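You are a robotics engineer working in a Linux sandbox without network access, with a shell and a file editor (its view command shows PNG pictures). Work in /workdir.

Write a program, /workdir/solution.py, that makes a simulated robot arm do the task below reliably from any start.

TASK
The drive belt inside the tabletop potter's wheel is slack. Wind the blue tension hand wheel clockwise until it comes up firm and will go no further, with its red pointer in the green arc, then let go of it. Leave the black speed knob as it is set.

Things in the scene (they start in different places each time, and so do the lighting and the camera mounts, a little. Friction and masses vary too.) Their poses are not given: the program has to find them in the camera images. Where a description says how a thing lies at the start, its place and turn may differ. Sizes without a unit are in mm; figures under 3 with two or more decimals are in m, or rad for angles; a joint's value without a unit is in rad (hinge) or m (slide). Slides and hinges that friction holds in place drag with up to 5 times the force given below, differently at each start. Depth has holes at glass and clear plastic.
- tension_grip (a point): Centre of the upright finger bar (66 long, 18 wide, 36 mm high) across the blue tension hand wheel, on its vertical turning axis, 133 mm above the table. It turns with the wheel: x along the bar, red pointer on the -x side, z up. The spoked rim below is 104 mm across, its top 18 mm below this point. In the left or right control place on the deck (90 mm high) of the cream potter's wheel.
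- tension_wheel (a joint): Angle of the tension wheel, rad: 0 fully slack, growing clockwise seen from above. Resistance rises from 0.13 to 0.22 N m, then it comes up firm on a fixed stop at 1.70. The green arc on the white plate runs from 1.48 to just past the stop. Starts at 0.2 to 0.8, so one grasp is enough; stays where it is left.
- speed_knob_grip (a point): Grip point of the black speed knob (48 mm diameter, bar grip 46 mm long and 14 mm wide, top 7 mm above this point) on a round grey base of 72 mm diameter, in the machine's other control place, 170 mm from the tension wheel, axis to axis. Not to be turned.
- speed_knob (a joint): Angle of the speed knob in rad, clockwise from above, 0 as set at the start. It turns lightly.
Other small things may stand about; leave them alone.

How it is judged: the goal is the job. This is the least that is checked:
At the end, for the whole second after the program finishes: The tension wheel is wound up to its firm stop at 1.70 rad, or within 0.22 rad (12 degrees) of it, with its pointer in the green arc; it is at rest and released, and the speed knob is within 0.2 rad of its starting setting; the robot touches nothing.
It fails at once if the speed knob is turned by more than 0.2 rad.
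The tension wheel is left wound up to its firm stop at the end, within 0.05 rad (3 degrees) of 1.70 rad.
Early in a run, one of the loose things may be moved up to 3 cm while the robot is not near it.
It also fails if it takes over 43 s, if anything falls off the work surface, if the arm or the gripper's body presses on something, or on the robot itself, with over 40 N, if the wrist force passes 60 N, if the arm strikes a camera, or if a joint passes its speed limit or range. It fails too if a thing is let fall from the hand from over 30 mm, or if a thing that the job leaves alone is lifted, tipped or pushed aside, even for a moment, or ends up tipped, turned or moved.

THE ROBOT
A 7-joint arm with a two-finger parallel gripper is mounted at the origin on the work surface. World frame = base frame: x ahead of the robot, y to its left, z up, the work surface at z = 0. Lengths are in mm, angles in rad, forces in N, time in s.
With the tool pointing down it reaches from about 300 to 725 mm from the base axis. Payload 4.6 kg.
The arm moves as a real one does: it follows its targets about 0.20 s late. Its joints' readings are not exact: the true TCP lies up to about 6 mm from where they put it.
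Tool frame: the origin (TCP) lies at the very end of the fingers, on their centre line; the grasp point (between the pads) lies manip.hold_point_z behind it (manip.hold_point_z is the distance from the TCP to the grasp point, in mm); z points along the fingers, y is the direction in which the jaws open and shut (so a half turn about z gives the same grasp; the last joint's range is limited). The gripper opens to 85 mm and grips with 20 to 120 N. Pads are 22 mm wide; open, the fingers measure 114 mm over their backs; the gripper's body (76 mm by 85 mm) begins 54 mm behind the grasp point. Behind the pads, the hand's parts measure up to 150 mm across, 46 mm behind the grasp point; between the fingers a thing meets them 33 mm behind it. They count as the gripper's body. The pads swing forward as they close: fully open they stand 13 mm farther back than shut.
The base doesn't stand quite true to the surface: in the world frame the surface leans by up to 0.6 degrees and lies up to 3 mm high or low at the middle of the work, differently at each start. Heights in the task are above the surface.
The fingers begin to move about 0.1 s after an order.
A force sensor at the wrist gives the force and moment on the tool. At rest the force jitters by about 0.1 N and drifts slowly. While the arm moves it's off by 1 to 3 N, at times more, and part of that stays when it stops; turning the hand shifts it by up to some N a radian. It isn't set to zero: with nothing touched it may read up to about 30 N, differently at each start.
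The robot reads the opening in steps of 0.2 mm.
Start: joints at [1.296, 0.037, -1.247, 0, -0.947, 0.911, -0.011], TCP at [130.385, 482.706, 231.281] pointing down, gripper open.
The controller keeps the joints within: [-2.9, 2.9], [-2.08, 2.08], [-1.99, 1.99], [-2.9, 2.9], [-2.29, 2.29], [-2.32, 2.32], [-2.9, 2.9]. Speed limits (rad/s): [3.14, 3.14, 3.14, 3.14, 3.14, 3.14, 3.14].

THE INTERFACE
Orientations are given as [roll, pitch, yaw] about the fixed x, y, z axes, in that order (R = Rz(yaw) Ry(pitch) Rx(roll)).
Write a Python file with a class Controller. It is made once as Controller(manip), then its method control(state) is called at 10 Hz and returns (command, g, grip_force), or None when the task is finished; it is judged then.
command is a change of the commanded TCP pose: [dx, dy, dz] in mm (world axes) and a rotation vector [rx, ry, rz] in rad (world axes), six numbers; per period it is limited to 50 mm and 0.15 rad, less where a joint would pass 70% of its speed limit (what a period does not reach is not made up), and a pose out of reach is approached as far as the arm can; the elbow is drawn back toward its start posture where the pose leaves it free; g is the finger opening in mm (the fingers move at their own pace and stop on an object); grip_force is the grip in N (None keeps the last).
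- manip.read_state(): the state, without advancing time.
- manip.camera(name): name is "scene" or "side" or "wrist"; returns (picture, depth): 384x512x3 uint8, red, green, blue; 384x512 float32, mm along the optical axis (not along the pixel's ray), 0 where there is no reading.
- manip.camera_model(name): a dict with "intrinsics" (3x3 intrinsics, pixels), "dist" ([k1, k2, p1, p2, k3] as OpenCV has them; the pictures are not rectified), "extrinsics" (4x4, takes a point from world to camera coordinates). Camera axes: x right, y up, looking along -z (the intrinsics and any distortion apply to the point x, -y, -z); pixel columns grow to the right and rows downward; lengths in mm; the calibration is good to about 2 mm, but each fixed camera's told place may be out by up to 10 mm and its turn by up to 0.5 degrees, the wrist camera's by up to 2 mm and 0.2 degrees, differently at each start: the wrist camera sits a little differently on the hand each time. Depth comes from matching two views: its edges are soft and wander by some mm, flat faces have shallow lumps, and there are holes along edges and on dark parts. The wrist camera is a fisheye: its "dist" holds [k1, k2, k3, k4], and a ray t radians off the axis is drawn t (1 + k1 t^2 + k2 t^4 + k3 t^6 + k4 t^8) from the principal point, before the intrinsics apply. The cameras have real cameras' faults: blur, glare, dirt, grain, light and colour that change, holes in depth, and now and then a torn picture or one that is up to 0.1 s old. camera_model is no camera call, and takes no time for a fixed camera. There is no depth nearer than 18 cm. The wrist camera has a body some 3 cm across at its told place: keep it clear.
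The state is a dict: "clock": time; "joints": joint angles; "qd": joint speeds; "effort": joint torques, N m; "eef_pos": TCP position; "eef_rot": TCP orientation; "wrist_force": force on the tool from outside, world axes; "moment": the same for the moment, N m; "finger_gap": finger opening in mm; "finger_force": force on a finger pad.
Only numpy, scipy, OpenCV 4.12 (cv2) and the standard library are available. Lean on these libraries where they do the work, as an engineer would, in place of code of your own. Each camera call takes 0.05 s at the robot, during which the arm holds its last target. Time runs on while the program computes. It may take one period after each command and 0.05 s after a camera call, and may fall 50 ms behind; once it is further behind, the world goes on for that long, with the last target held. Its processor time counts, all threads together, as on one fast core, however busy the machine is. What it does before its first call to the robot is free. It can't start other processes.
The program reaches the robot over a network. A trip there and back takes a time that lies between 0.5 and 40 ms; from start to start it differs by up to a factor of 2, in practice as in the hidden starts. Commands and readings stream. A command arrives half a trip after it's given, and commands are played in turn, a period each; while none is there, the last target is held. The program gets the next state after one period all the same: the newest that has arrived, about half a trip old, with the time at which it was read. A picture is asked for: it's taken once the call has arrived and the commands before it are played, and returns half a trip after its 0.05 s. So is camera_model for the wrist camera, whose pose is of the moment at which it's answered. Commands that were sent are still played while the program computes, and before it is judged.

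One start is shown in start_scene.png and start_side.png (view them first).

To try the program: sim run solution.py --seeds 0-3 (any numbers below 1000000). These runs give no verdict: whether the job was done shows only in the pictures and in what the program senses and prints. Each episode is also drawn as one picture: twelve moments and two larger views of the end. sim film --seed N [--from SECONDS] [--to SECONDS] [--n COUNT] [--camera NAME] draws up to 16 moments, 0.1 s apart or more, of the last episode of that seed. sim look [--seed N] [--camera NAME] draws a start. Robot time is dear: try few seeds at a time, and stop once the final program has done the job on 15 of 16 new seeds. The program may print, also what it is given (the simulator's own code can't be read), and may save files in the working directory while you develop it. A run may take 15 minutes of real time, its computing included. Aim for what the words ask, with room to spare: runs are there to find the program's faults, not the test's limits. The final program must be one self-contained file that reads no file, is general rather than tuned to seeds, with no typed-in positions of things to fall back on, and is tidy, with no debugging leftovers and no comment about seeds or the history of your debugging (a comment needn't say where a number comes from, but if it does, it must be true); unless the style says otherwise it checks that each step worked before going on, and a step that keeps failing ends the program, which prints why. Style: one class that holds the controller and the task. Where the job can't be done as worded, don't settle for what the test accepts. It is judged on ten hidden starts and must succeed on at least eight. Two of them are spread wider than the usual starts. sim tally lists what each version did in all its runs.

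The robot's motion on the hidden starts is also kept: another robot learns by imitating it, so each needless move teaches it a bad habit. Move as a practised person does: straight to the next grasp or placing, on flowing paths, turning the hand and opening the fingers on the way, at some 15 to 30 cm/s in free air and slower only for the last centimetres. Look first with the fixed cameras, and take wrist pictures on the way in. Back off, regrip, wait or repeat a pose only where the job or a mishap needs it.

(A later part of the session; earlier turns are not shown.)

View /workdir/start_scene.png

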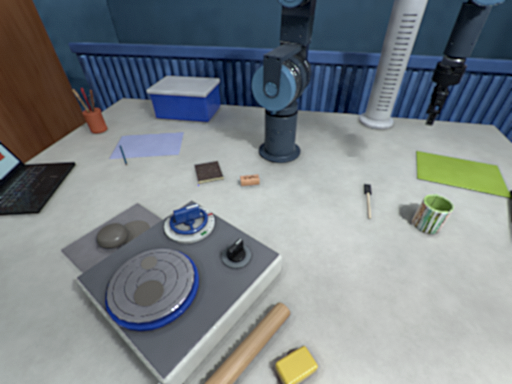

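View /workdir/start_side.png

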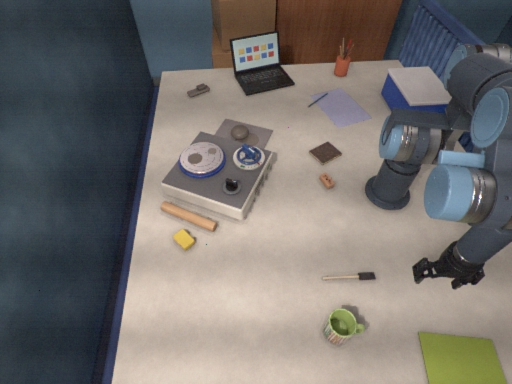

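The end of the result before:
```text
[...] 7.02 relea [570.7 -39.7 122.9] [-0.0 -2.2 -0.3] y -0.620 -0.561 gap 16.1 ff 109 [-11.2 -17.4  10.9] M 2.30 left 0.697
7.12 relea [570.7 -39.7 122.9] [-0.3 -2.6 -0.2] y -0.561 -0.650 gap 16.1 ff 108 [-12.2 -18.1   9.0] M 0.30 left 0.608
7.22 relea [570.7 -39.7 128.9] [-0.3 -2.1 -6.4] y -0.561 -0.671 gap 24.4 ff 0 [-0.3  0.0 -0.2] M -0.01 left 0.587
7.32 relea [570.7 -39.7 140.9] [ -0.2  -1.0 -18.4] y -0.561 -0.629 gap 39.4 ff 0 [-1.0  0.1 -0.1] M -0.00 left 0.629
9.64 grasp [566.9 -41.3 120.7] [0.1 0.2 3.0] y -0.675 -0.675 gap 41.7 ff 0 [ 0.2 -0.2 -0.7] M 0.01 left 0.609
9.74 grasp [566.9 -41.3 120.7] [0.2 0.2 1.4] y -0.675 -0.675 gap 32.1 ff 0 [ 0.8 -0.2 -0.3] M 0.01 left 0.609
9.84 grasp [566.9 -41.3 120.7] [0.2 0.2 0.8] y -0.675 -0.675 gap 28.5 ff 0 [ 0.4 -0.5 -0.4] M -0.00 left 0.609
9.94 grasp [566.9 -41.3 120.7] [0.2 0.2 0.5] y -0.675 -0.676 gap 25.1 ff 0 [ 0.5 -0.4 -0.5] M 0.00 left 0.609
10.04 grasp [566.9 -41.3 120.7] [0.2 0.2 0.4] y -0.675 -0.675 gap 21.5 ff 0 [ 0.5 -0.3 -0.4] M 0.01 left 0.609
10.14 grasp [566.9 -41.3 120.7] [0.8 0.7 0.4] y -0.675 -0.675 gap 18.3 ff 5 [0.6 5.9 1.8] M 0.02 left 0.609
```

```bash
cd /workdir; sed -n 1,215p solution.py; awk 'length>110' solution.py; sim run solution.py --seeds 100-107
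```

```text
"""Wind the tension hand wheel of a tabletop potter's wheel up to its firm stop.

A fixed camera finds the wheel's finger bar, and wrist pictures taken on the way in refine its
pose and find the green arc. The hand grips the bar from above and turns it, giving way to side
forces, until the wrist moment shows the stop. It then lets go, lifts and checks the pointer.
Lengths are in mm, angles in rad; a yaw is counterclockwise from above, so winding lowers it.
"""
import cv2
import numpy as np
from scipy import ndimage
from scipy.optimize import least_squares
from scipy.spatial.transform import Rotation

PERIOD = 0.1
TIME_LIMIT = 38.0

# The machine. Heights are above the table.
DECK_HEIGHT = 90.0
BAR_TOP = 151.0
BAR_LENGTH, BAR_WIDTH = 66.0, 18.0
RIM_DROP, RIM_RADIUS = 36.0, 47.0      # below the bar's top; radius of the rim's centre line
PLATE_DROP, ARC_RADIUS = 52.0, 61.0    # below the bar's top; radius of the green arc
ARC_TO_STOP = 0.08                     # from the middle of the green arc on to the stop
LEAST_TURN, MOST_TURN = 0.9, 1.5       # from the wheel's start to its stop

# Free motion.
SPEED, SINK_SPEED, ACCELERATION = 280.0, 140.0, 500.0
TURN_RATE, TURN_ACCELERATION = 1.1, 2.5
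MOST_STEP_TURN = 0.14
BASE_CLEARANCE = 350.0                 # the TCP keeps this far from the base axis
WRIST_RANGE = 2.6                      # of the last joint, with a margin
LOOK_HEIGHT, LIFT_HEIGHT = 38.0, 65.0  # TCP above the bar's top; lower, the wrist depth fails
GRASP_DEPTH = 26.0                     # TCP below the bar's top when gripping
OPENING, NEAR_OPENING, CLOSING_STEP = 50.0, 32.0, 3.5

# Contact.
LIGHT_GRIP, FIRM_GRIP = 20.0, 110.0
FORCE_SLACK, TOUCH_FORCE, FORCE_LIMIT = 4.0, 15.0, 45.0
GIVE = np.array([0.03, 0.03, 0.012])   # mm per N and period
WIND_RATE, CREEP_RATE = 0.9, 0.09
CREEP_TURN = 0.05                      # the slow part of the turn, before the expected stop
MOST_DRAG, STOP_RISE = 1.2, 0.35       # N m
DRAG_SLOPE = 1.5                       # N m per rad: covers the rising drag and the sensor's shift


class Controller:
    def __init__(self, manip):
        self.manip = manip
        self.state = manip.read_state()
        self.position = np.array(self.state["eef_pos"], float)    # commanded
        self.yaw = float(self.state["eef_rot"][2])                # commanded
        self.opening, self.grip = OPENING, LIGHT_GRIP
        self.force_zero = self.moment_zero = None
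        self.bar = self.bar_yaw = None    # centre of the bar's top; the hand's yaw to grip it
        self.arc_yaw = None               # direction of the green arc from the wheel's axis
        self.wrist_rays = self.pixel_rays("wrist")
        self.steps = self.task()

    def control(self, state):
        self.state = state
        return next(self.steps, None)

    # ------------------------------------------------------------------ the task

    def task(self):
        """The whole job. Each step returns None, or a fault that is worth another attempt."""
        try:
            self.find_wheel()
            for _ in range(3):
                fault = ((yield from self.approach()) or (yield from self.grasp())
                         or (yield from self.wind()))
                yield from self.release()
                fault = fault or self.check_pointer()
                if not fault:
                    print("Done: the wheel came up firm, and its pointer is in the green arc, "
                          f"{ARC_TO_STOP - self.turn_left(self.bar_yaw):.2f} rad past the middle.")
                    return
                print(f"Attempt failed: {fault}.")
            print("Giving up: three attempts failed.")
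        except RuntimeError as error:
            print(f"Giving up: {error}.")

    def approach(self):
        """Flow over to the wheel and down around its bar, taking wrist pictures on the way."""
        velocity, sink, turn = np.zeros(2), 0.0, 0.0
        height_known = place_known = False
        misses = 0
        while True:
            above = self.state["eef_pos"][2] - self.bar[2]
            aside = np.linalg.norm(self.bar[:2] - self.state["eef_pos"][:2])
            # Even a late picture gives the true height in level flight, the true place in descent.
            if not height_known and aside < 130:
                height_known = self.look_at_wheel(new_height=True)
                misses += not height_known and aside < 10
            elif not place_known and aside < 3 and above < 70:
                place_known = self.look_at_wheel(new_height=False)
                misses += not place_known
            if misses > 8:
                raise RuntimeError("the wrist camera does not see the hand wheel")

            offset = self.bar[:2] - self.position[:2]
            distance = np.linalg.norm(offset)
            change = self.heading(offset) * self.braking(distance, SPEED, ACCELERATION) - velocity
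            velocity += change / max(1.0, np.linalg.norm(change) / (1.5 * ACCELERATION * PERIOD))

            to_turn = self.bar_yaw - self.yaw
            pace = min(TURN_RATE, 1.5 * SPEED * abs(to_turn) / max(distance, 1e-6))
            change = np.sign(to_turn) * self.braking(abs(to_turn), pace, TURN_ACCELERATION) - turn
            turn += np.clip(change, -1.5 * TURN_ACCELERATION * PERIOD, 1.5 * TURN_ACCELERATION * PERIOD)

            to_sink = 0.0
            if place_known:
                to_sink = self.position[2] - self.bar[2] + GRASP_DEPTH
            elif height_known and distance < 20 and abs(to_turn) < 0.2:
                to_sink = max(self.position[2] - self.bar[2] - LOOK_HEIGHT, 0.0)
            sink = min(self.braking(max(to_sink, 0.0), SINK_SPEED, 300.0), sink + 35.0)

            if above > 15:
                self.zero_sensor()
            elif self.force()[2] > TOUCH_FORCE:
                return "the fingers landed on something"
            if place_known and above < -5:
                self.opening = NEAR_OPENING
            if place_known and above < 4 - GRASP_DEPTH:
                return None
            if self.state["clock"] > TIME_LIMIT:
                raise RuntimeError("the arm does not get to the hand wheel")
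            yield self.move(np.r_[velocity, -sink] * PERIOD, turn * PERIOD)

    def grasp(self):
        """Close lightly, letting the bar centre the hand, then tighten."""
        for _ in range(35):
            centred = np.linalg.norm(self.force()) < TOUCH_FORCE
            gap = self.state["finger_gap"]
            if gap < BAR_WIDTH - 6:
                break
            if centred and gap < BAR_WIDTH + 2 and self.state["finger_force"] > LIGHT_GRIP / 2:
                self.opening, self.grip = 0.0, FIRM_GRIP
                return None
            if centred:
                self.opening = max(self.opening - CLOSING_STEP, 0.0)
            yield self.move(self.give())
        return f"the fingers did not settle on the bar (gap {gap:.0f} mm)"

    def wind(self):
        """Turn clockwise, slowly at the end, until the moment jumps above the running drag."""
        start, rate, drags = self.yaw, 0.0, []
        least, most = LEAST_TURN, MOST_TURN
        if self.arc_yaw is not None:
            least = most = self.turn_left(start)
        while True:
            turned, ordered = start - self.hand_yaw(), start - self.yaw
            moment = self.state["moment"][2] - self.moment_zero
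            drag = MOST_DRAG
            if len(drags) >= 3:
                then, drag = np.median(drags[-5:], axis=0)
                drag += DRAG_SLOPE * (turned - then)
            if moment > drag + STOP_RISE:
                return None if turned > least - 0.15 else "the wheel stuck short of the green arc"
            if self.state["finger_gap"] < BAR_WIDTH - 6:
                return "the bar slipped from the fingers"
            if np.linalg.norm(self.force()) > FORCE_LIMIT:
                return "the force on the hand grew too large"
            if ordered > most + 0.25:
                return "the wheel did not come up firm"
            if turned > 0.03:
                drags.append((turned, moment))
            brisk = self.braking(max(least - CREEP_TURN - ordered, 0.0), WIND_RATE, 1.5)
            rate = min(max(brisk, CREEP_RATE), rate + 0.2)
            yield self.move(self.give(), -rate * PERIOD)

    def release(self):
        """Take the strain off the hand, open it and lift it clear."""
        self.opening = OPENING
        self.bar_yaw = self.hand_yaw()
        for _ in range(15):
            yield self.move(np.zeros(3), self.bar_yaw - self.yaw)
            if self.state["finger_gap"] > BAR_WIDTH + 6:
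                break
        else:
            raise RuntimeError("the fingers do not open")
        self.grip = LIGHT_GRIP
        rise = 0.0
        while (left := self.bar[2] + LIFT_HEIGHT - self.position[2]) > 0.2:
            rise = min(self.braking(left, 200.0, ACCELERATION), rise + 60.0)
            yield self.move([0.0, 0.0, rise * PERIOD])
        for _ in range(10):
            if self.position[2] - self.state["eef_pos"][2] < 4:
                break
            yield self.move(np.zeros(3))

    def check_pointer(self):
        """See that the released wheel still points at its stop."""
        if not any(self.look_at_wheel(new_height=False) for _ in range(5)):
            raise RuntimeError("the wrist camera does not see the hand wheel")
        if self.arc_yaw is None:
            raise RuntimeError("the wheel came up firm, but the green arc was never seen")
        left = self.turn_left(self.bar_yaw)
        return f"the pointer is {left:.2f} rad short of the stop" if left > 0.1 else None

    # ------------------------------------------------------------------ motion and force

    def move(self, shift, turn=0.0):
        """One period's command, kept within the step limit so that the commanded pose stays known."""
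        turn = np.clip(turn, -MOST_STEP_TURN, MOST_STEP_TURN)
        self.position += shift
        self.yaw += turn
        return np.r_[shift, 0.0, 0.0, turn], self.opening, self.grip

    @staticmethod
    def braking(distance, top, deceleration):
        """The highest speed from which stepwise braking ends within the distance."""
        step = deceleration * PERIOD
        return min(top, distance / PERIOD, np.sqrt(step ** 2 / 4 + 2 * deceleration * distance) - step / 2)

seed 100: ran (10.03 s)
  peaks (forces smoothed over 0.04 s; joint_speed as a share of its limit): {'wrist_N': 21.82, 'joint_speed': 0.29}
  printed:
    Done: the wheel came up firm, and its pointer is in the green arc, 0.12 rad past the middle.
seed 101: ran (10.16 s)
  peaks (forces smoothed over 0.04 s; joint_speed as a share of its limit): {'wrist_N': 19.6, 'joint_speed': 0.28}
  printed:
    Done: the wheel came up firm, and its pointer is in the green arc, 0.10 rad past the middle.
seed 102: ran (9.98 s, 0.06 s of it while the program computed)
  peaks (forces smoothed over 0.04 s; joint_speed as a share of its limit): {'wrist_N': 21.51, 'joint_speed': 0.29}
  printed:
    Done: the wheel came up firm, and its pointer is in the green arc, 0.08 rad past the middle.
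seed 103: ran (10.76 s)
  peaks (forces smoothed over 0.04 s; joint_speed as a share of its limit): {'wrist_N': 23.6, 'joint_speed': 0.29}
  printed:
    Done: the wheel came up firm, and its pointer is in the green arc, 0.11 rad past the middle.
seed 104: ran (9.59 s)
  peaks (forces smoothed over 0.04 s; joint_speed as a share of its limit): {'wrist_N': 16.28, 'joint_speed': 0.31}
  printed:
    Done: the wheel came up firm, and its pointer is in the green arc, 0.06 rad past the middle.
seed 105: ran (9.84 s)
  peaks (forces smoothed over 0.04 s; joint_speed as a share of its limit): {'wrist_N': 19.62, 'joint_speed': 0.28}
  printed:
    Done: the wheel came up firm, and its pointer is in the green arc, 0.10 rad past the middle.
seed 106: ran (10.62 s)
  peaks (forces smoothed over 0.04 s; joint_speed as a share of its limit): {'wrist_N': 20.78, 'joint_speed': 0.28}
  printed:
    Done: the wheel came up firm, and its pointer is in the green arc, 0.13 rad past the middle.
seed 107: ran (10.12 s)
  peaks (forces smoothed over 0.04 s; joint_speed as a share of its limit): {'wrist_N': 21.27, 'joint_speed': 0.29}
  printed:
    Done: the wheel came up firm, and its pointer is in the green arc, 0.12 rad past the middle.
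seed 100 drawn, picture: /workdir/pics/film_28_100.png
seed 101 drawn, picture: /workdir/pics/film_28_101.png
seed 102 drawn, picture: /workdir/pics/film_28_102.png
seed 103 drawn, picture: /workdir/pics/film_28_103.png
seed 104 drawn, picture: /workdir/pics/film_28_104.png
seed 105 drawn, picture: /workdir/pics/film_28_105.png
seed 106 drawn, picture: /workdir/pics/film_28_106.png
seed 107 drawn, picture: /workdir/pics/film_28_107.png
8 run
```

```bash
cd /workdir; cat > ends.py <<'E'
import sys,cv2,numpy as np
T=[]
for f in sys.argv[1:]:
    im=cv2.imread(f)
    T.append(cv2.resize(im[675+160:675+280,232:352],(480,480),interpolation=cv2.INTER_CUBIC))
cv2.imwrite('pics/ends.png',np.vstack([np.hstack(T[i:i+4]) for i in range(0,len(T),4)]))
E
python3 ends.py pics/film_28_*.png
```

View /workdir/pics/ends.png

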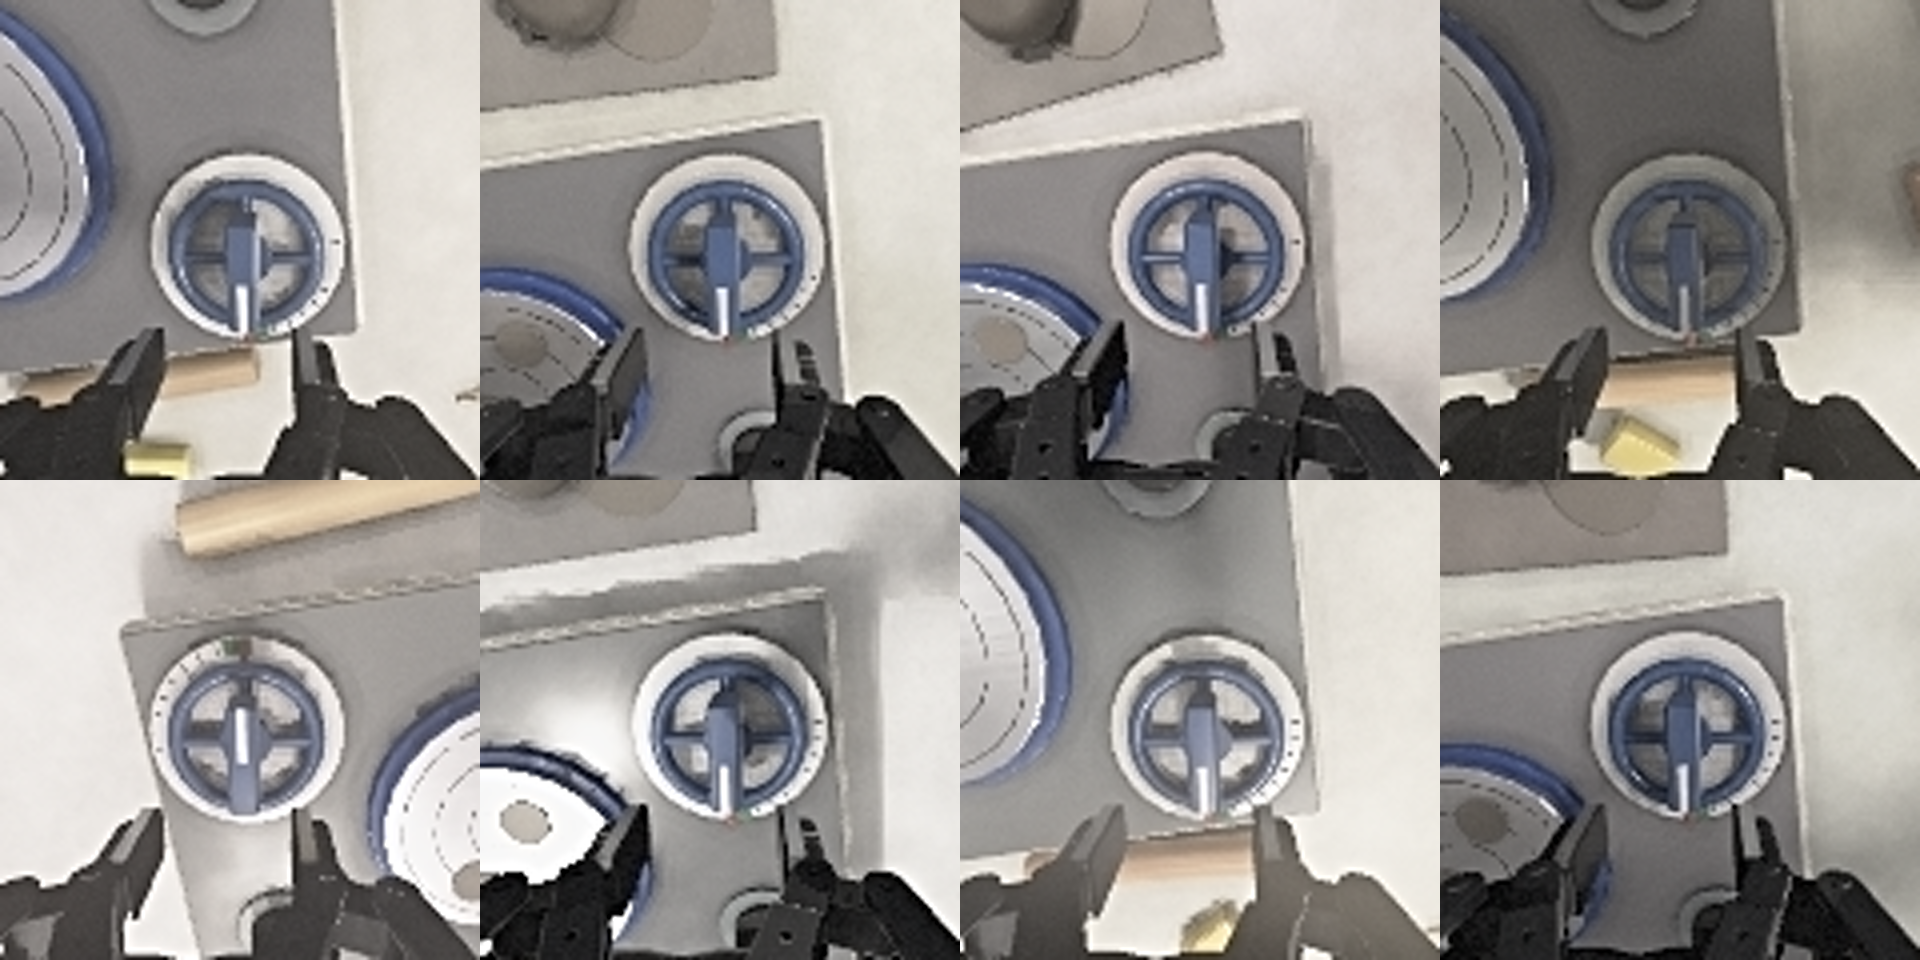

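```bash
cd /workdir; python3 - <<'E'
s=open('solution.py').read()
s=s.replace("from scipy.spatial.transform import Rotation\n","")
s=s.replace("place_known = self.look_at_wheel(new_height=False)","place_known = self.look_at_wheel(new_height=misses >= 4)    # by then the hand is still")
s=s.replace("any(self.look_at_wheel(new_height=False) for","any(self.look_at_wheel(new_height=True) for")
open('solution.py','w').write(s)
E
sim run solution.py --seeds 200-215 | grep -v -e printed: -e drawn; sed -n 215,400p solution.py
```

```text
seed 200: ran (10.03 s)
  peaks (forces smoothed over 0.04 s; joint_speed as a share of its limit): {'wrist_N': 22.19, 'joint_speed': 0.28}
    Done: the wheel came up firm, and its pointer is in the green arc, 0.12 rad past the middle.
seed 201: ran (10.07 s)
  peaks (forces smoothed over 0.04 s; joint_speed as a share of its limit): {'wrist_N': 21.02, 'joint_speed': 0.29}
    Done: the wheel came up firm, and its pointer is in the green arc, 0.10 rad past the middle.
seed 202: ran (10.62 s)
  peaks (forces smoothed over 0.04 s; joint_speed as a share of its limit): {'wrist_N': 18.53, 'joint_speed': 0.29}
    Done: the wheel came up firm, and its pointer is in the green arc, 0.13 rad past the middle.
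seed 203: ran (10.24 s)
  peaks (forces smoothed over 0.04 s; joint_speed as a share of its limit): {'wrist_N': 20.54, 'joint_speed': 0.29}
    Done: the wheel came up firm, and its pointer is in the green arc, 0.11 rad past the middle.
seed 204: ran (9.42 s)
  peaks (forces smoothed over 0.04 s; joint_speed as a share of its limit): {'wrist_N': 15.87, 'joint_speed': 0.35}
    Done: the wheel came up firm, and its pointer is in the green arc, 0.06 rad past the middle.
seed 205: ran (10.21 s)
  peaks (forces smoothed over 0.04 s; joint_speed as a share of its limit): {'wrist_N': 21.62, 'joint_speed': 0.28}
    Done: the wheel came up firm, and its pointer is in the green arc, 0.11 rad past the middle.
seed 206: ran (10.58 s, 0.05 s of it while the program computed)
  peaks (forces smoothed over 0.04 s; joint_speed as a share of its limit): {'wrist_N': 21.56, 'joint_speed': 0.29}
    Done: the wheel came up firm, and its pointer is in the green arc, 0.11 rad past the middle.
seed 207: ran (10.72 s)
  peaks (forces smoothed over 0.04 s; joint_speed as a share of its limit): {'wrist_N': 23.43, 'joint_speed': 0.28}
    Done: the wheel came up firm, and its pointer is in the green arc, 0.12 rad past the middle.
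seed 208: ran (10.47 s)
  peaks (forces smoothed over 0.04 s; joint_speed as a share of its limit): {'wrist_N': 19.11, 'joint_speed': 0.28}
    Done: the wheel came up firm, and its pointer is in the green arc, 0.12 rad past the middle.
seed 209: ran (9.98 s)
  peaks (forces smoothed over 0.04 s; joint_speed as a share of its limit): {'wrist_N': 20.02, 'joint_speed': 0.28}
    Done: the wheel came up firm, and its pointer is in the green arc, 0.11 rad past the middle.
seed 210: ran (10.65 s)
  peaks (forces smoothed over 0.04 s; joint_speed as a share of its limit): {'wrist_N': 23.56, 'joint_speed': 0.29}
    Done: the wheel came up firm, and its pointer is in the green arc, 0.13 rad past the middle.
seed 211: ran (9.4 s)
  peaks (forces smoothed over 0.04 s; joint_speed as a share of its limit): {'wrist_N': 20.38, 'joint_speed': 0.28}
    Done: the wheel came up firm, and its pointer is in the green arc, 0.11 rad past the middle.
seed 212: ran (10.42 s)
  peaks (forces smoothed over 0.04 s; joint_speed as a share of its limit): {'wrist_N': 19.86, 'joint_speed': 0.28}
    Done: the wheel came up firm, and its pointer is in the green arc, 0.12 rad past the middle.
seed 213: ran (10.14 s)
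  peaks (forces smoothed over 0.04 s; joint_speed as a share of its limit): {'wrist_N': 19.76, 'joint_speed': 0.28}
    Done: the wheel came up firm, and its pointer is in the green arc, 0.13 rad past the middle.
seed 214: ran (9.83 s)
  peaks (forces smoothed over 0.04 s; joint_speed as a share of its limit): {'wrist_N': 20.92, 'joint_speed': 0.28}
    Done: the wheel came up firm, and its pointer is in the green arc, 0.11 rad past the middle.
seed 215: ran (10.39 s)
  peaks (forces smoothed over 0.04 s; joint_speed as a share of its limit): {'wrist_N': 20.57, 'joint_speed': 0.29}
    Done: the wheel came up firm, and its pointer is in the green arc, 0.12 rad past the middle.
16 run
    def heading(self, offset):
        """Unit direction along the offset, or along the tangent that passes clear of the base."""
        here = self.position[:2]
        inward = np.arctan2(-here[1], -here[0])
        angle = self.wrap(np.arctan2(offset[1], offset[0]) - inward)
        radius = np.linalg.norm(here)
        tangent = np.arcsin(min(1.0, BASE_CLEARANCE / radius))
        if abs(angle) < tangent and np.linalg.norm(offset) > max(radius * np.cos(angle), 60.0):
            angle = np.copysign(tangent, angle)
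        return np.array([np.cos(inward + angle), np.sin(inward + angle)])

    @staticmethod
    def wrap(angle, period=2 * np.pi):
        return (angle + period / 2) % period - period / 2

    def hand_yaw(self):
        return self.yaw + self.wrap(self.state["eef_rot"][2] - self.yaw)

    def turn_left(self, bar_yaw):
        """The clockwise turn from this direction of the bar to the stop."""
        middle = MOST_TURN / 2
        return middle + self.wrap(bar_yaw - self.arc_yaw + ARC_TO_STOP - middle, np.pi)

    def zero_sensor(self):
        self.force_zero = np.array(self.state["wrist_force"])
        self.moment_zero = self.state["moment"][2]

    def force(self):
        return self.state["wrist_force"] - self.force_zero

    def give(self):
        """A small shift that yields to the force on the hand."""
        force = self.force()
        return GIVE * (force - np.clip(force, -FORCE_SLACK, FORCE_SLACK))

    # ------------------------------------------------------------------ vision

    def pixel_rays(self, name):
        """Each pixel's ray in camera axes, of unit depth."""
        model = self.manip.camera_model(name)
        pixels = np.dstack(np.meshgrid(np.arange(512.0), np.arange(384.0))).reshape(-1, 1, 2)
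        undistort = cv2.fisheye.undistortPoints if name == "wrist" else cv2.undistortPoints
        xy = undistort(pixels, model["intrinsics"], model["dist"]).reshape(384, 512, 2)
        return np.dstack([xy[..., 0], -xy[..., 1], -np.ones((384, 512))]).astype(np.float32)

    @staticmethod
    def to_world(rays, depth, model):
        pose = model["extrinsics"].astype(np.float32)
        return (rays * depth[..., None] - pose[:3, 3]) @ pose[:3, :3]

    @staticmethod
    def largest_patch(mask):
        labels, count = ndimage.label(mask)
        return labels == 1 + np.argmax(np.bincount(labels.ravel())[1:]) if count else mask

    @staticmethod
    def fit_bar(points):
        """Centre, direction, length and width of a strip of points in the plane."""
        mean = points.mean(axis=0)
        axes = np.linalg.svd(points - mean, full_matrices=False)[2]
        low, high = np.percentile((points - mean) @ axes.T, [2, 98], axis=0)
        return mean + (low + high) / 2 @ axes, np.arctan2(axes[0, 1], axes[0, 0]), *(high - low)

    @staticmethod
    def fit_plane(points):
        """A function that gives heights above the dominant near-level plane among the points."""
        design = np.c_[points[:, :2], np.ones(len(points))]
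        plane = np.array([0.0, 0.0, np.median(points[:, 2])])
        for tolerance in (10.0, 6.0, 4.0):
            near = np.abs(design @ plane - points[:, 2]) < tolerance
            plane = np.linalg.lstsq(design[near], points[near, 2], rcond=None)[0]
        return lambda p: p[..., 2] - p[..., :2] @ plane[:2] - plane[2]

    def find_wheel(self):
        """Find the bar with a fixed camera: it is the tallest thing on the machine's deck."""
        for name in ("scene", "side") * 3:
            depth = self.manip.camera(name)[1]
            points = self.to_world(self.pixel_rays(name), depth, self.manip.camera_model(name))
            radius = np.hypot(points[..., 0], points[..., 1])
            valid = (depth > 0) & (points[..., 0] > 100) & (radius > 200) & (radius < 1000)
            table = points[valid & (np.abs(points[..., 2]) < 30)]
            if len(table) < 2000:
                continue
            height = self.fit_plane(table[::10])(points)
            deck = self.largest_patch(valid & (np.abs(height - DECK_HEIGHT) < 12))
            if deck.sum() < 500:
                continue
            outline = cv2.convexHull(np.ascontiguousarray(points[deck][:, :2], np.float32))
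            labels, count = ndimage.label(ndimage.binary_closing(valid & (np.abs(height - BAR_TOP) < 14)))
            sizes = np.bincount(labels.ravel())[1:]
            for label in 1 + np.argsort(-sizes)[:np.count_nonzero(sizes >= 20)]:
                strip = points[(labels == label) & valid & (np.abs(height - BAR_TOP) < 14)]
                if len(strip) < 15:
                    continue
                centre, yaw, length, width = self.fit_bar(strip[:, :2])
                on_deck = cv2.pointPolygonTest(outline, tuple(map(float, centre)), True) > 0
                if on_deck and abs(length - BAR_LENGTH) < 20 and width < 0.6 * length:
                    self.bar = np.r_[centre, BAR_TOP]
                    self.bar_yaw = self.choose_yaw(yaw)
                    return
        raise RuntimeError("the fixed cameras do not show the hand wheel")

    def choose_yaw(self, bar_yaw):
        """Of the two ways to grip the bar, the nearer that leaves the last joint room to wind."""
        joints = self.state["joints"]
        swing = np.arctan2(self.bar[1], self.bar[0]) - np.arctan2(self.position[1], self.position[0])
        carried = self.yaw + swing    # the hand's yaw at the wheel if the last joint stood still
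        options = carried + self.wrap(bar_yaw - carried, np.pi) + np.pi * np.array([-1, 0, 1])
        last_joint = joints[6] + carried - options
        fits = (last_joint > -WRIST_RANGE) & (last_joint + MOST_TURN < WRIST_RANGE)
        return min(options[fits], key=lambda yaw: abs(yaw - carried))

    def look_at_wheel(self, new_height):
        """Update the bar's pose and the green arc from a wrist picture; False if it is no use."""
        model = self.manip.camera_model("wrist")
        picture, depth = self.manip.camera("wrist")
        points = self.to_world(self.wrist_rays, depth, model)
        offset = points - self.bar.astype(np.float32)
        near = (depth > 0) & (np.hypot(offset[..., 0], offset[..., 1]) < 110)
        if not near.any():
            return False
        x, y, w, h = cv2.boundingRect(near.astype(np.uint8))
        points, near = points[y:y + h, x:x + w], near[y:y + h, x:x + w]
        z = points[..., 2]

        tall = self.largest_patch(near & (np.abs(z - self.bar[2]) < 17))
        if tall.sum() < 80:
            return False
        top = np.median(z[tall])
        if not new_height and abs(top - self.bar[2]) > 5:    # a stale picture
            return False
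        centre, yaw, length, width = self.fit_bar(points[tall & (np.abs(z - top) < 4)][:, :2])
        if abs(length - BAR_LENGTH) > 12 or abs(width - BAR_WIDTH) > 8:
            return False

        ring = points[near & (np.abs(z - top + RIM_DROP + 2) < 4)][:, :2]
        ring = ring[np.abs(np.linalg.norm(ring - centre, axis=1) - RIM_RADIUS) < 9]
        if len(ring) < 100:
            return False
        axis = least_squares(lambda c: np.linalg.norm(ring - c[:2], axis=1) - c[2],
                             np.r_[centre, RIM_RADIUS], loss="soft_l1", f_scale=2.0).x[:2]
        if np.linalg.norm(axis - centre) > 5:
            return False

        self.bar = np.r_[axis, top if new_height else self.bar[2]]
        self.bar_yaw += self.wrap(yaw - self.bar_yaw, np.pi)
        if self.arc_yaw is None or self.turn_left(self.bar_yaw) > 0.4:    # nearer, the pointer hides it
            self.find_arc(picture, model, np.r_[axis, top - PLATE_DROP])
        return True

    def find_arc(self, picture, model, plate_centre):
        """Sample the white plate's edge in a wrist picture and note where it is green."""
        angles = np.linspace(0, 2 * np.pi, 360, endpoint=False)
        radii = ARC_RADIUS + np.arange(-2.0, 3.0)[:, None]
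        ring = plate_centre + radii[..., None] * np.c_[np.cos(angles), np.sin(angles), np.zeros(360)]
        pose = model["extrinsics"]
        seen = (ring @ pose[:3, :3].T + pose[:3, 3]) * [1, -1, -1]
        pixels = cv2.fisheye.distortPoints((seen[..., :2] / seen[..., 2:]).reshape(-1, 1, 2),
                                           model["intrinsics"], model["dist"])
        colour = cv2.remap(picture, pixels.reshape(len(radii), -1, 2).astype(np.float32), None,
                           cv2.INTER_LINEAR).mean(axis=0) + 5.0
        red, green, blue = (colour / np.median(colour, axis=0)).T
        greenness = (1 - np.maximum(red, blue) / green) * (green > 0.25)
        greenness = ndimage.uniform_filter1d(greenness, 3, mode="wrap")
        arc = greenness > max(0.06, 0.5 * greenness.max())
        if 0.2 < arc.sum() * angles[1] < 0.38:
            direction = np.exp(1j * angles[arc]).mean()
            if abs(direction) > 0.98:
                self.arc_yaw = np.angle(direction)
```

```bash
cd /workdir; python3 ends.py pics/film_*_2[01][0-9].png; cp pics/film_*_204.png pics/f204.png; sim tally | tail -30; mkdir -p devtools; mv cap.py probe.py dev.py inj?.py v?.py off.py show.py ends.py mkdev.sh data devtools/; ls
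```

View /workdir/pics/ends.png

View /workdir/pics/f204.png

```text
version 1, cap.py: 8 runs, on seeds 0-7; peak wrist force 0 N, highest fall 0 mm, largest shift of a thing to be left alone 0 mm
version 2, probe.py: 4 runs, on seeds 1-4; peak wrist force 1 N, highest fall 0 mm, largest shift of a thing to be left alone 0 mm
version 3, dev.py: 1 runs, on seeds 1; peak wrist force 36 N, highest fall 0 mm, largest shift of a thing to be left alone 0 mm
version 4, dev.py: 4 runs, on seeds 5-8; peak wrist force 23 N, highest fall 0 mm, largest shift of a thing to be left alone 0 mm
version 5, injA.py: 1 runs, on seeds 9; peak wrist force 55 N, highest fall 0 mm, largest shift of a thing to be left alone 0 mm
version 6, injB.py: 1 runs, on seeds 10; peak wrist force 26 N, highest fall 0 mm, largest shift of a thing to be left alone 0 mm
version 7, injA.py: 1 runs, on seeds 9; peak wrist force 41 N, highest fall 0 mm, largest shift of a thing to be left alone 0 mm
version 8, solution.py: 8 runs, on seeds 100-107; peak wrist force 24 N, highest fall 0 mm, largest shift of a thing to be left alone 0 mm
version 9, solution.py as it stands: 16 runs, on seeds 200-215; peak wrist force 24 N, highest fall 0 mm, largest shift of a thing to be left alone 0 mm
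devtools
pics
solution.py
start_scene.png
start_side.png
```

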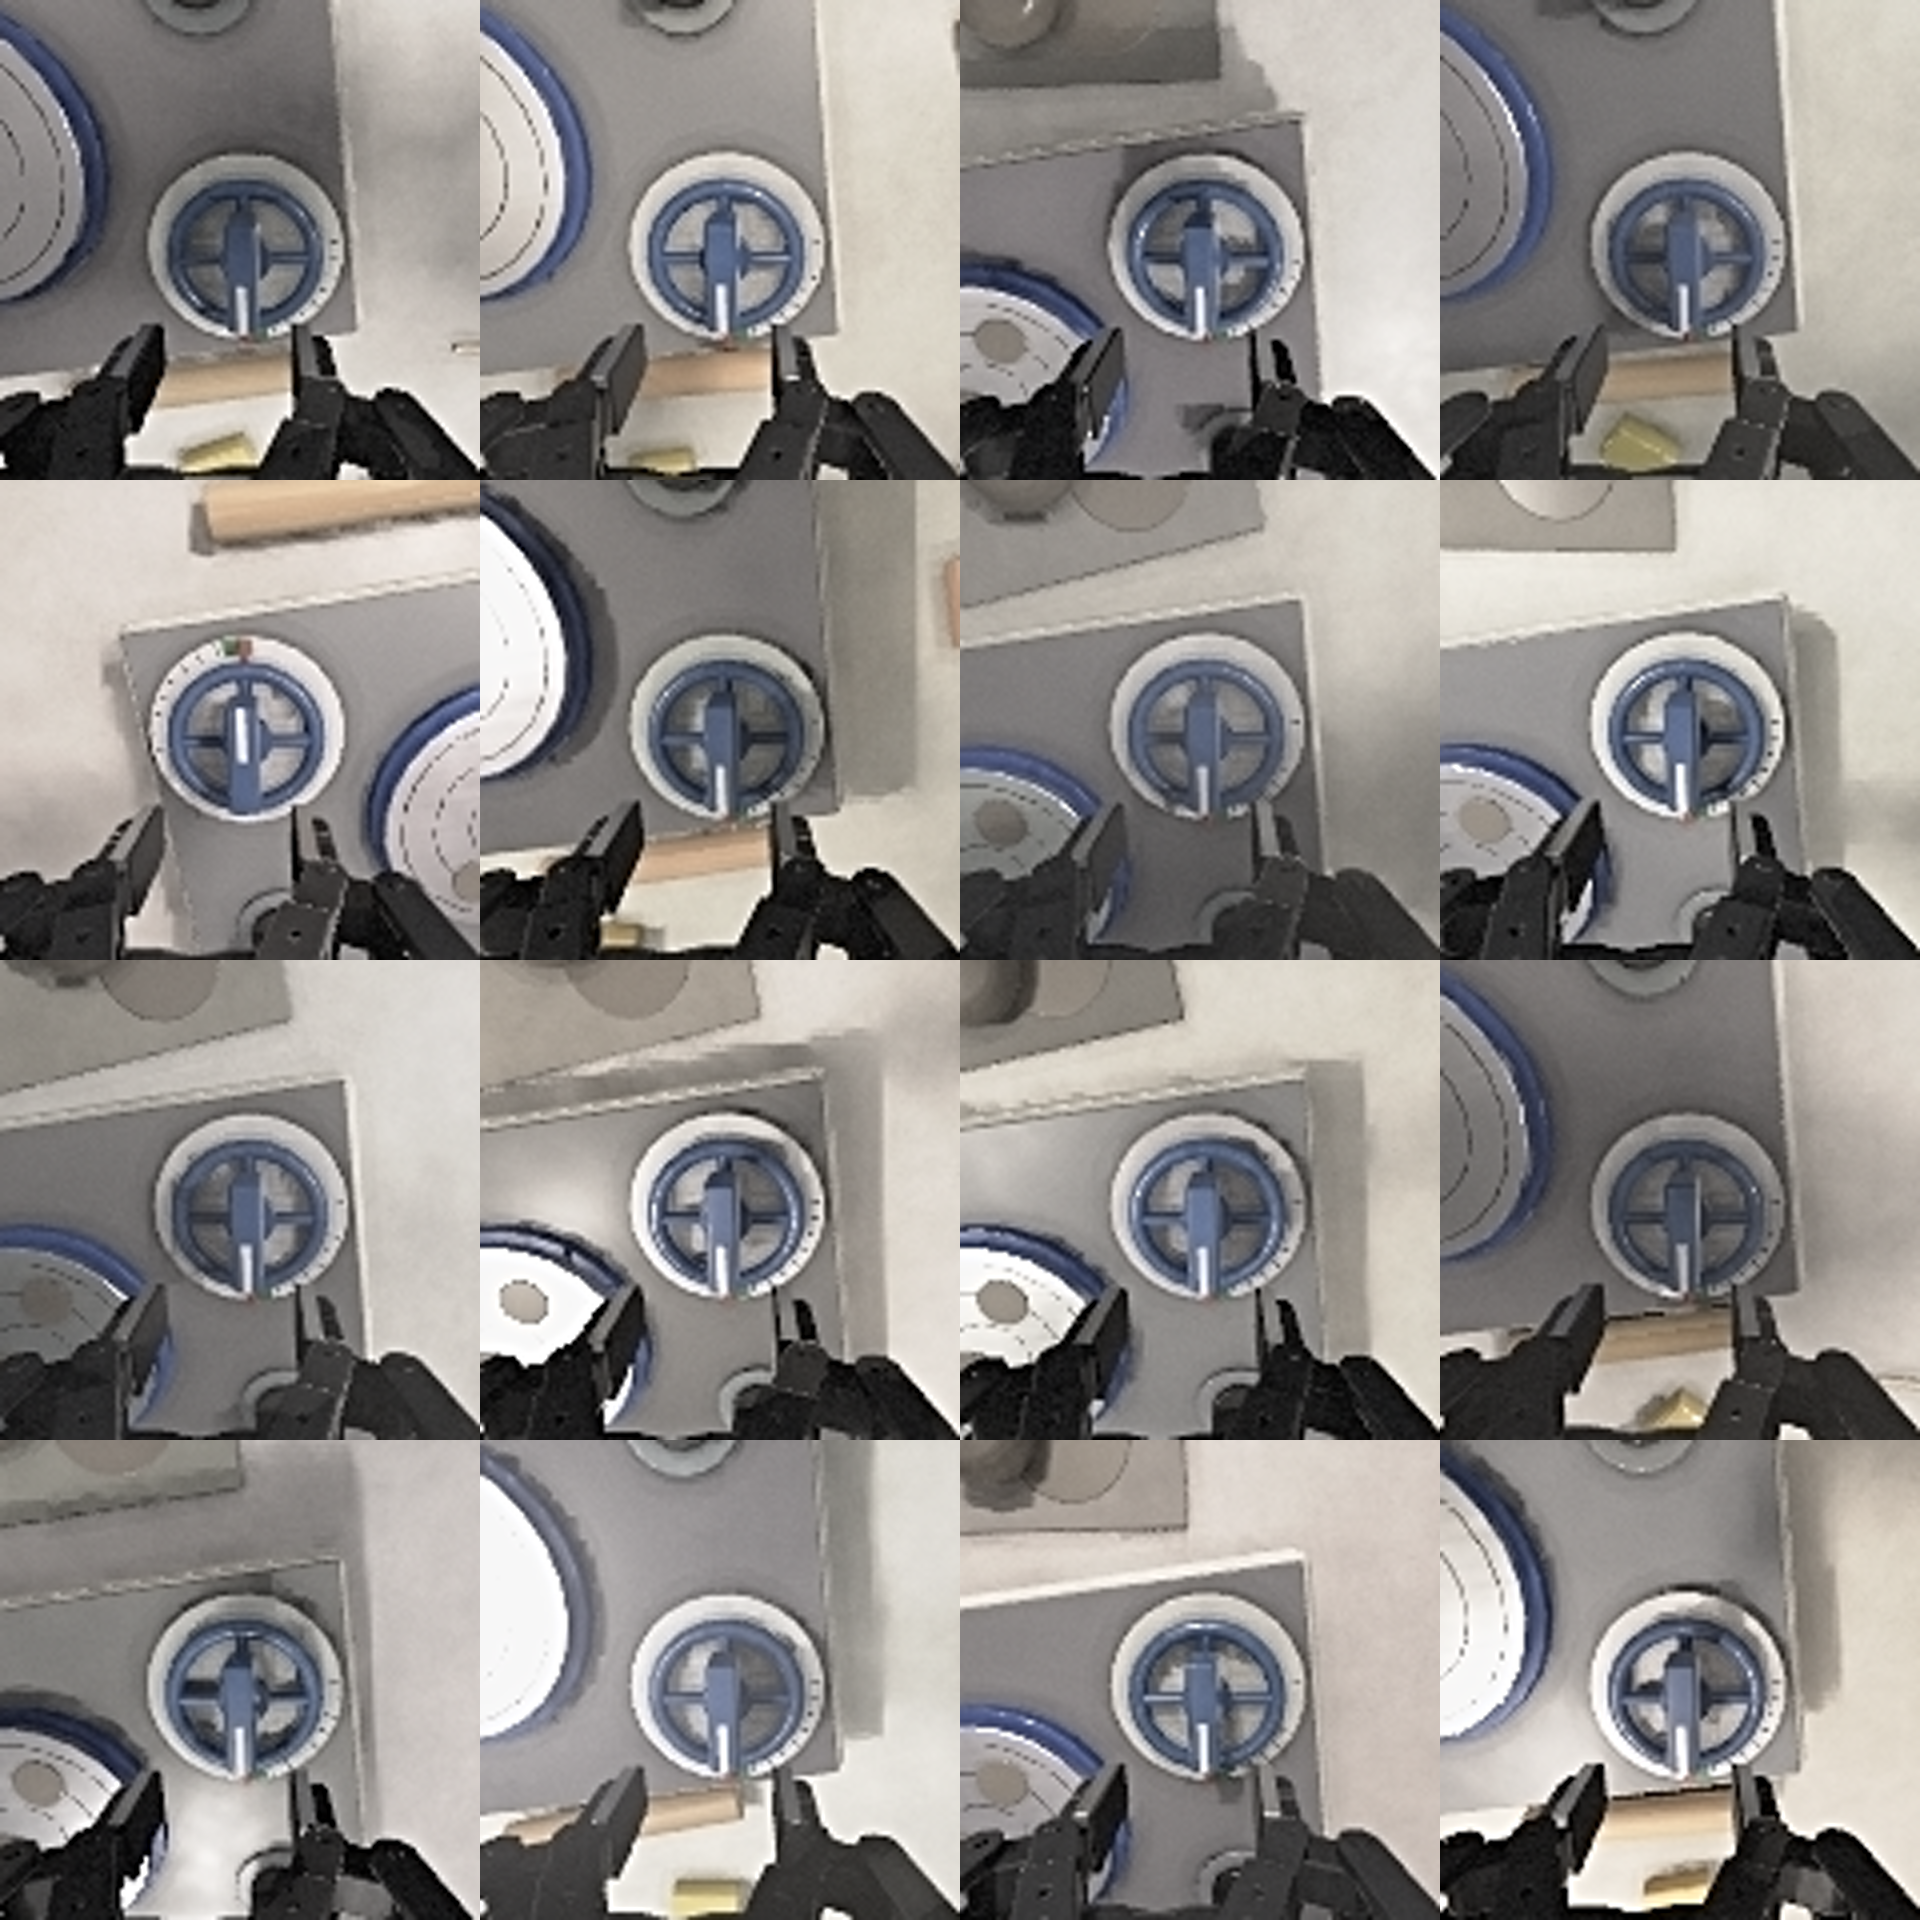

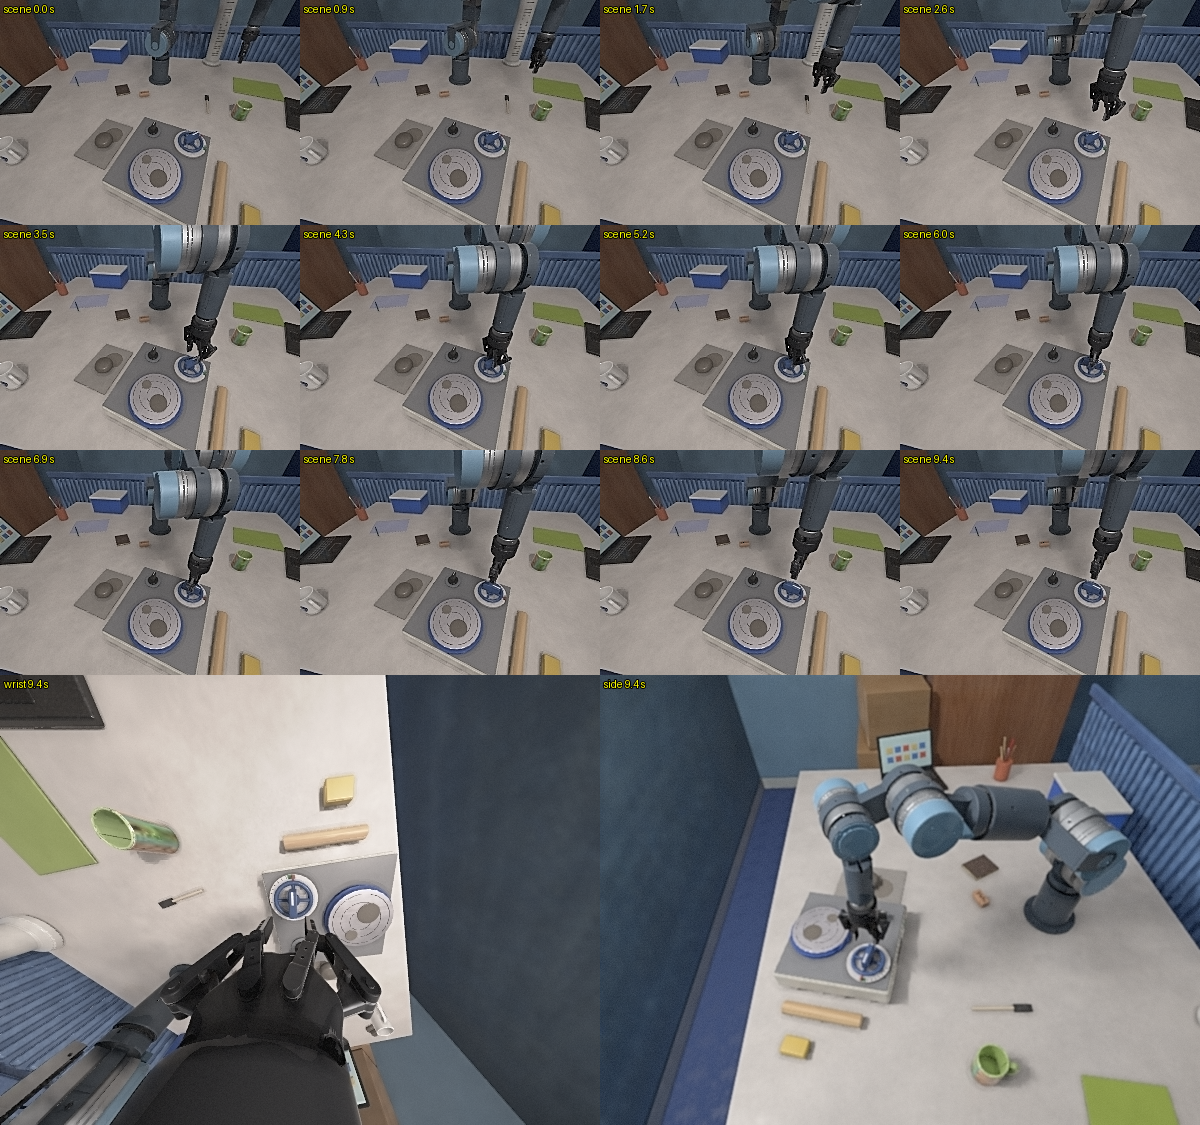

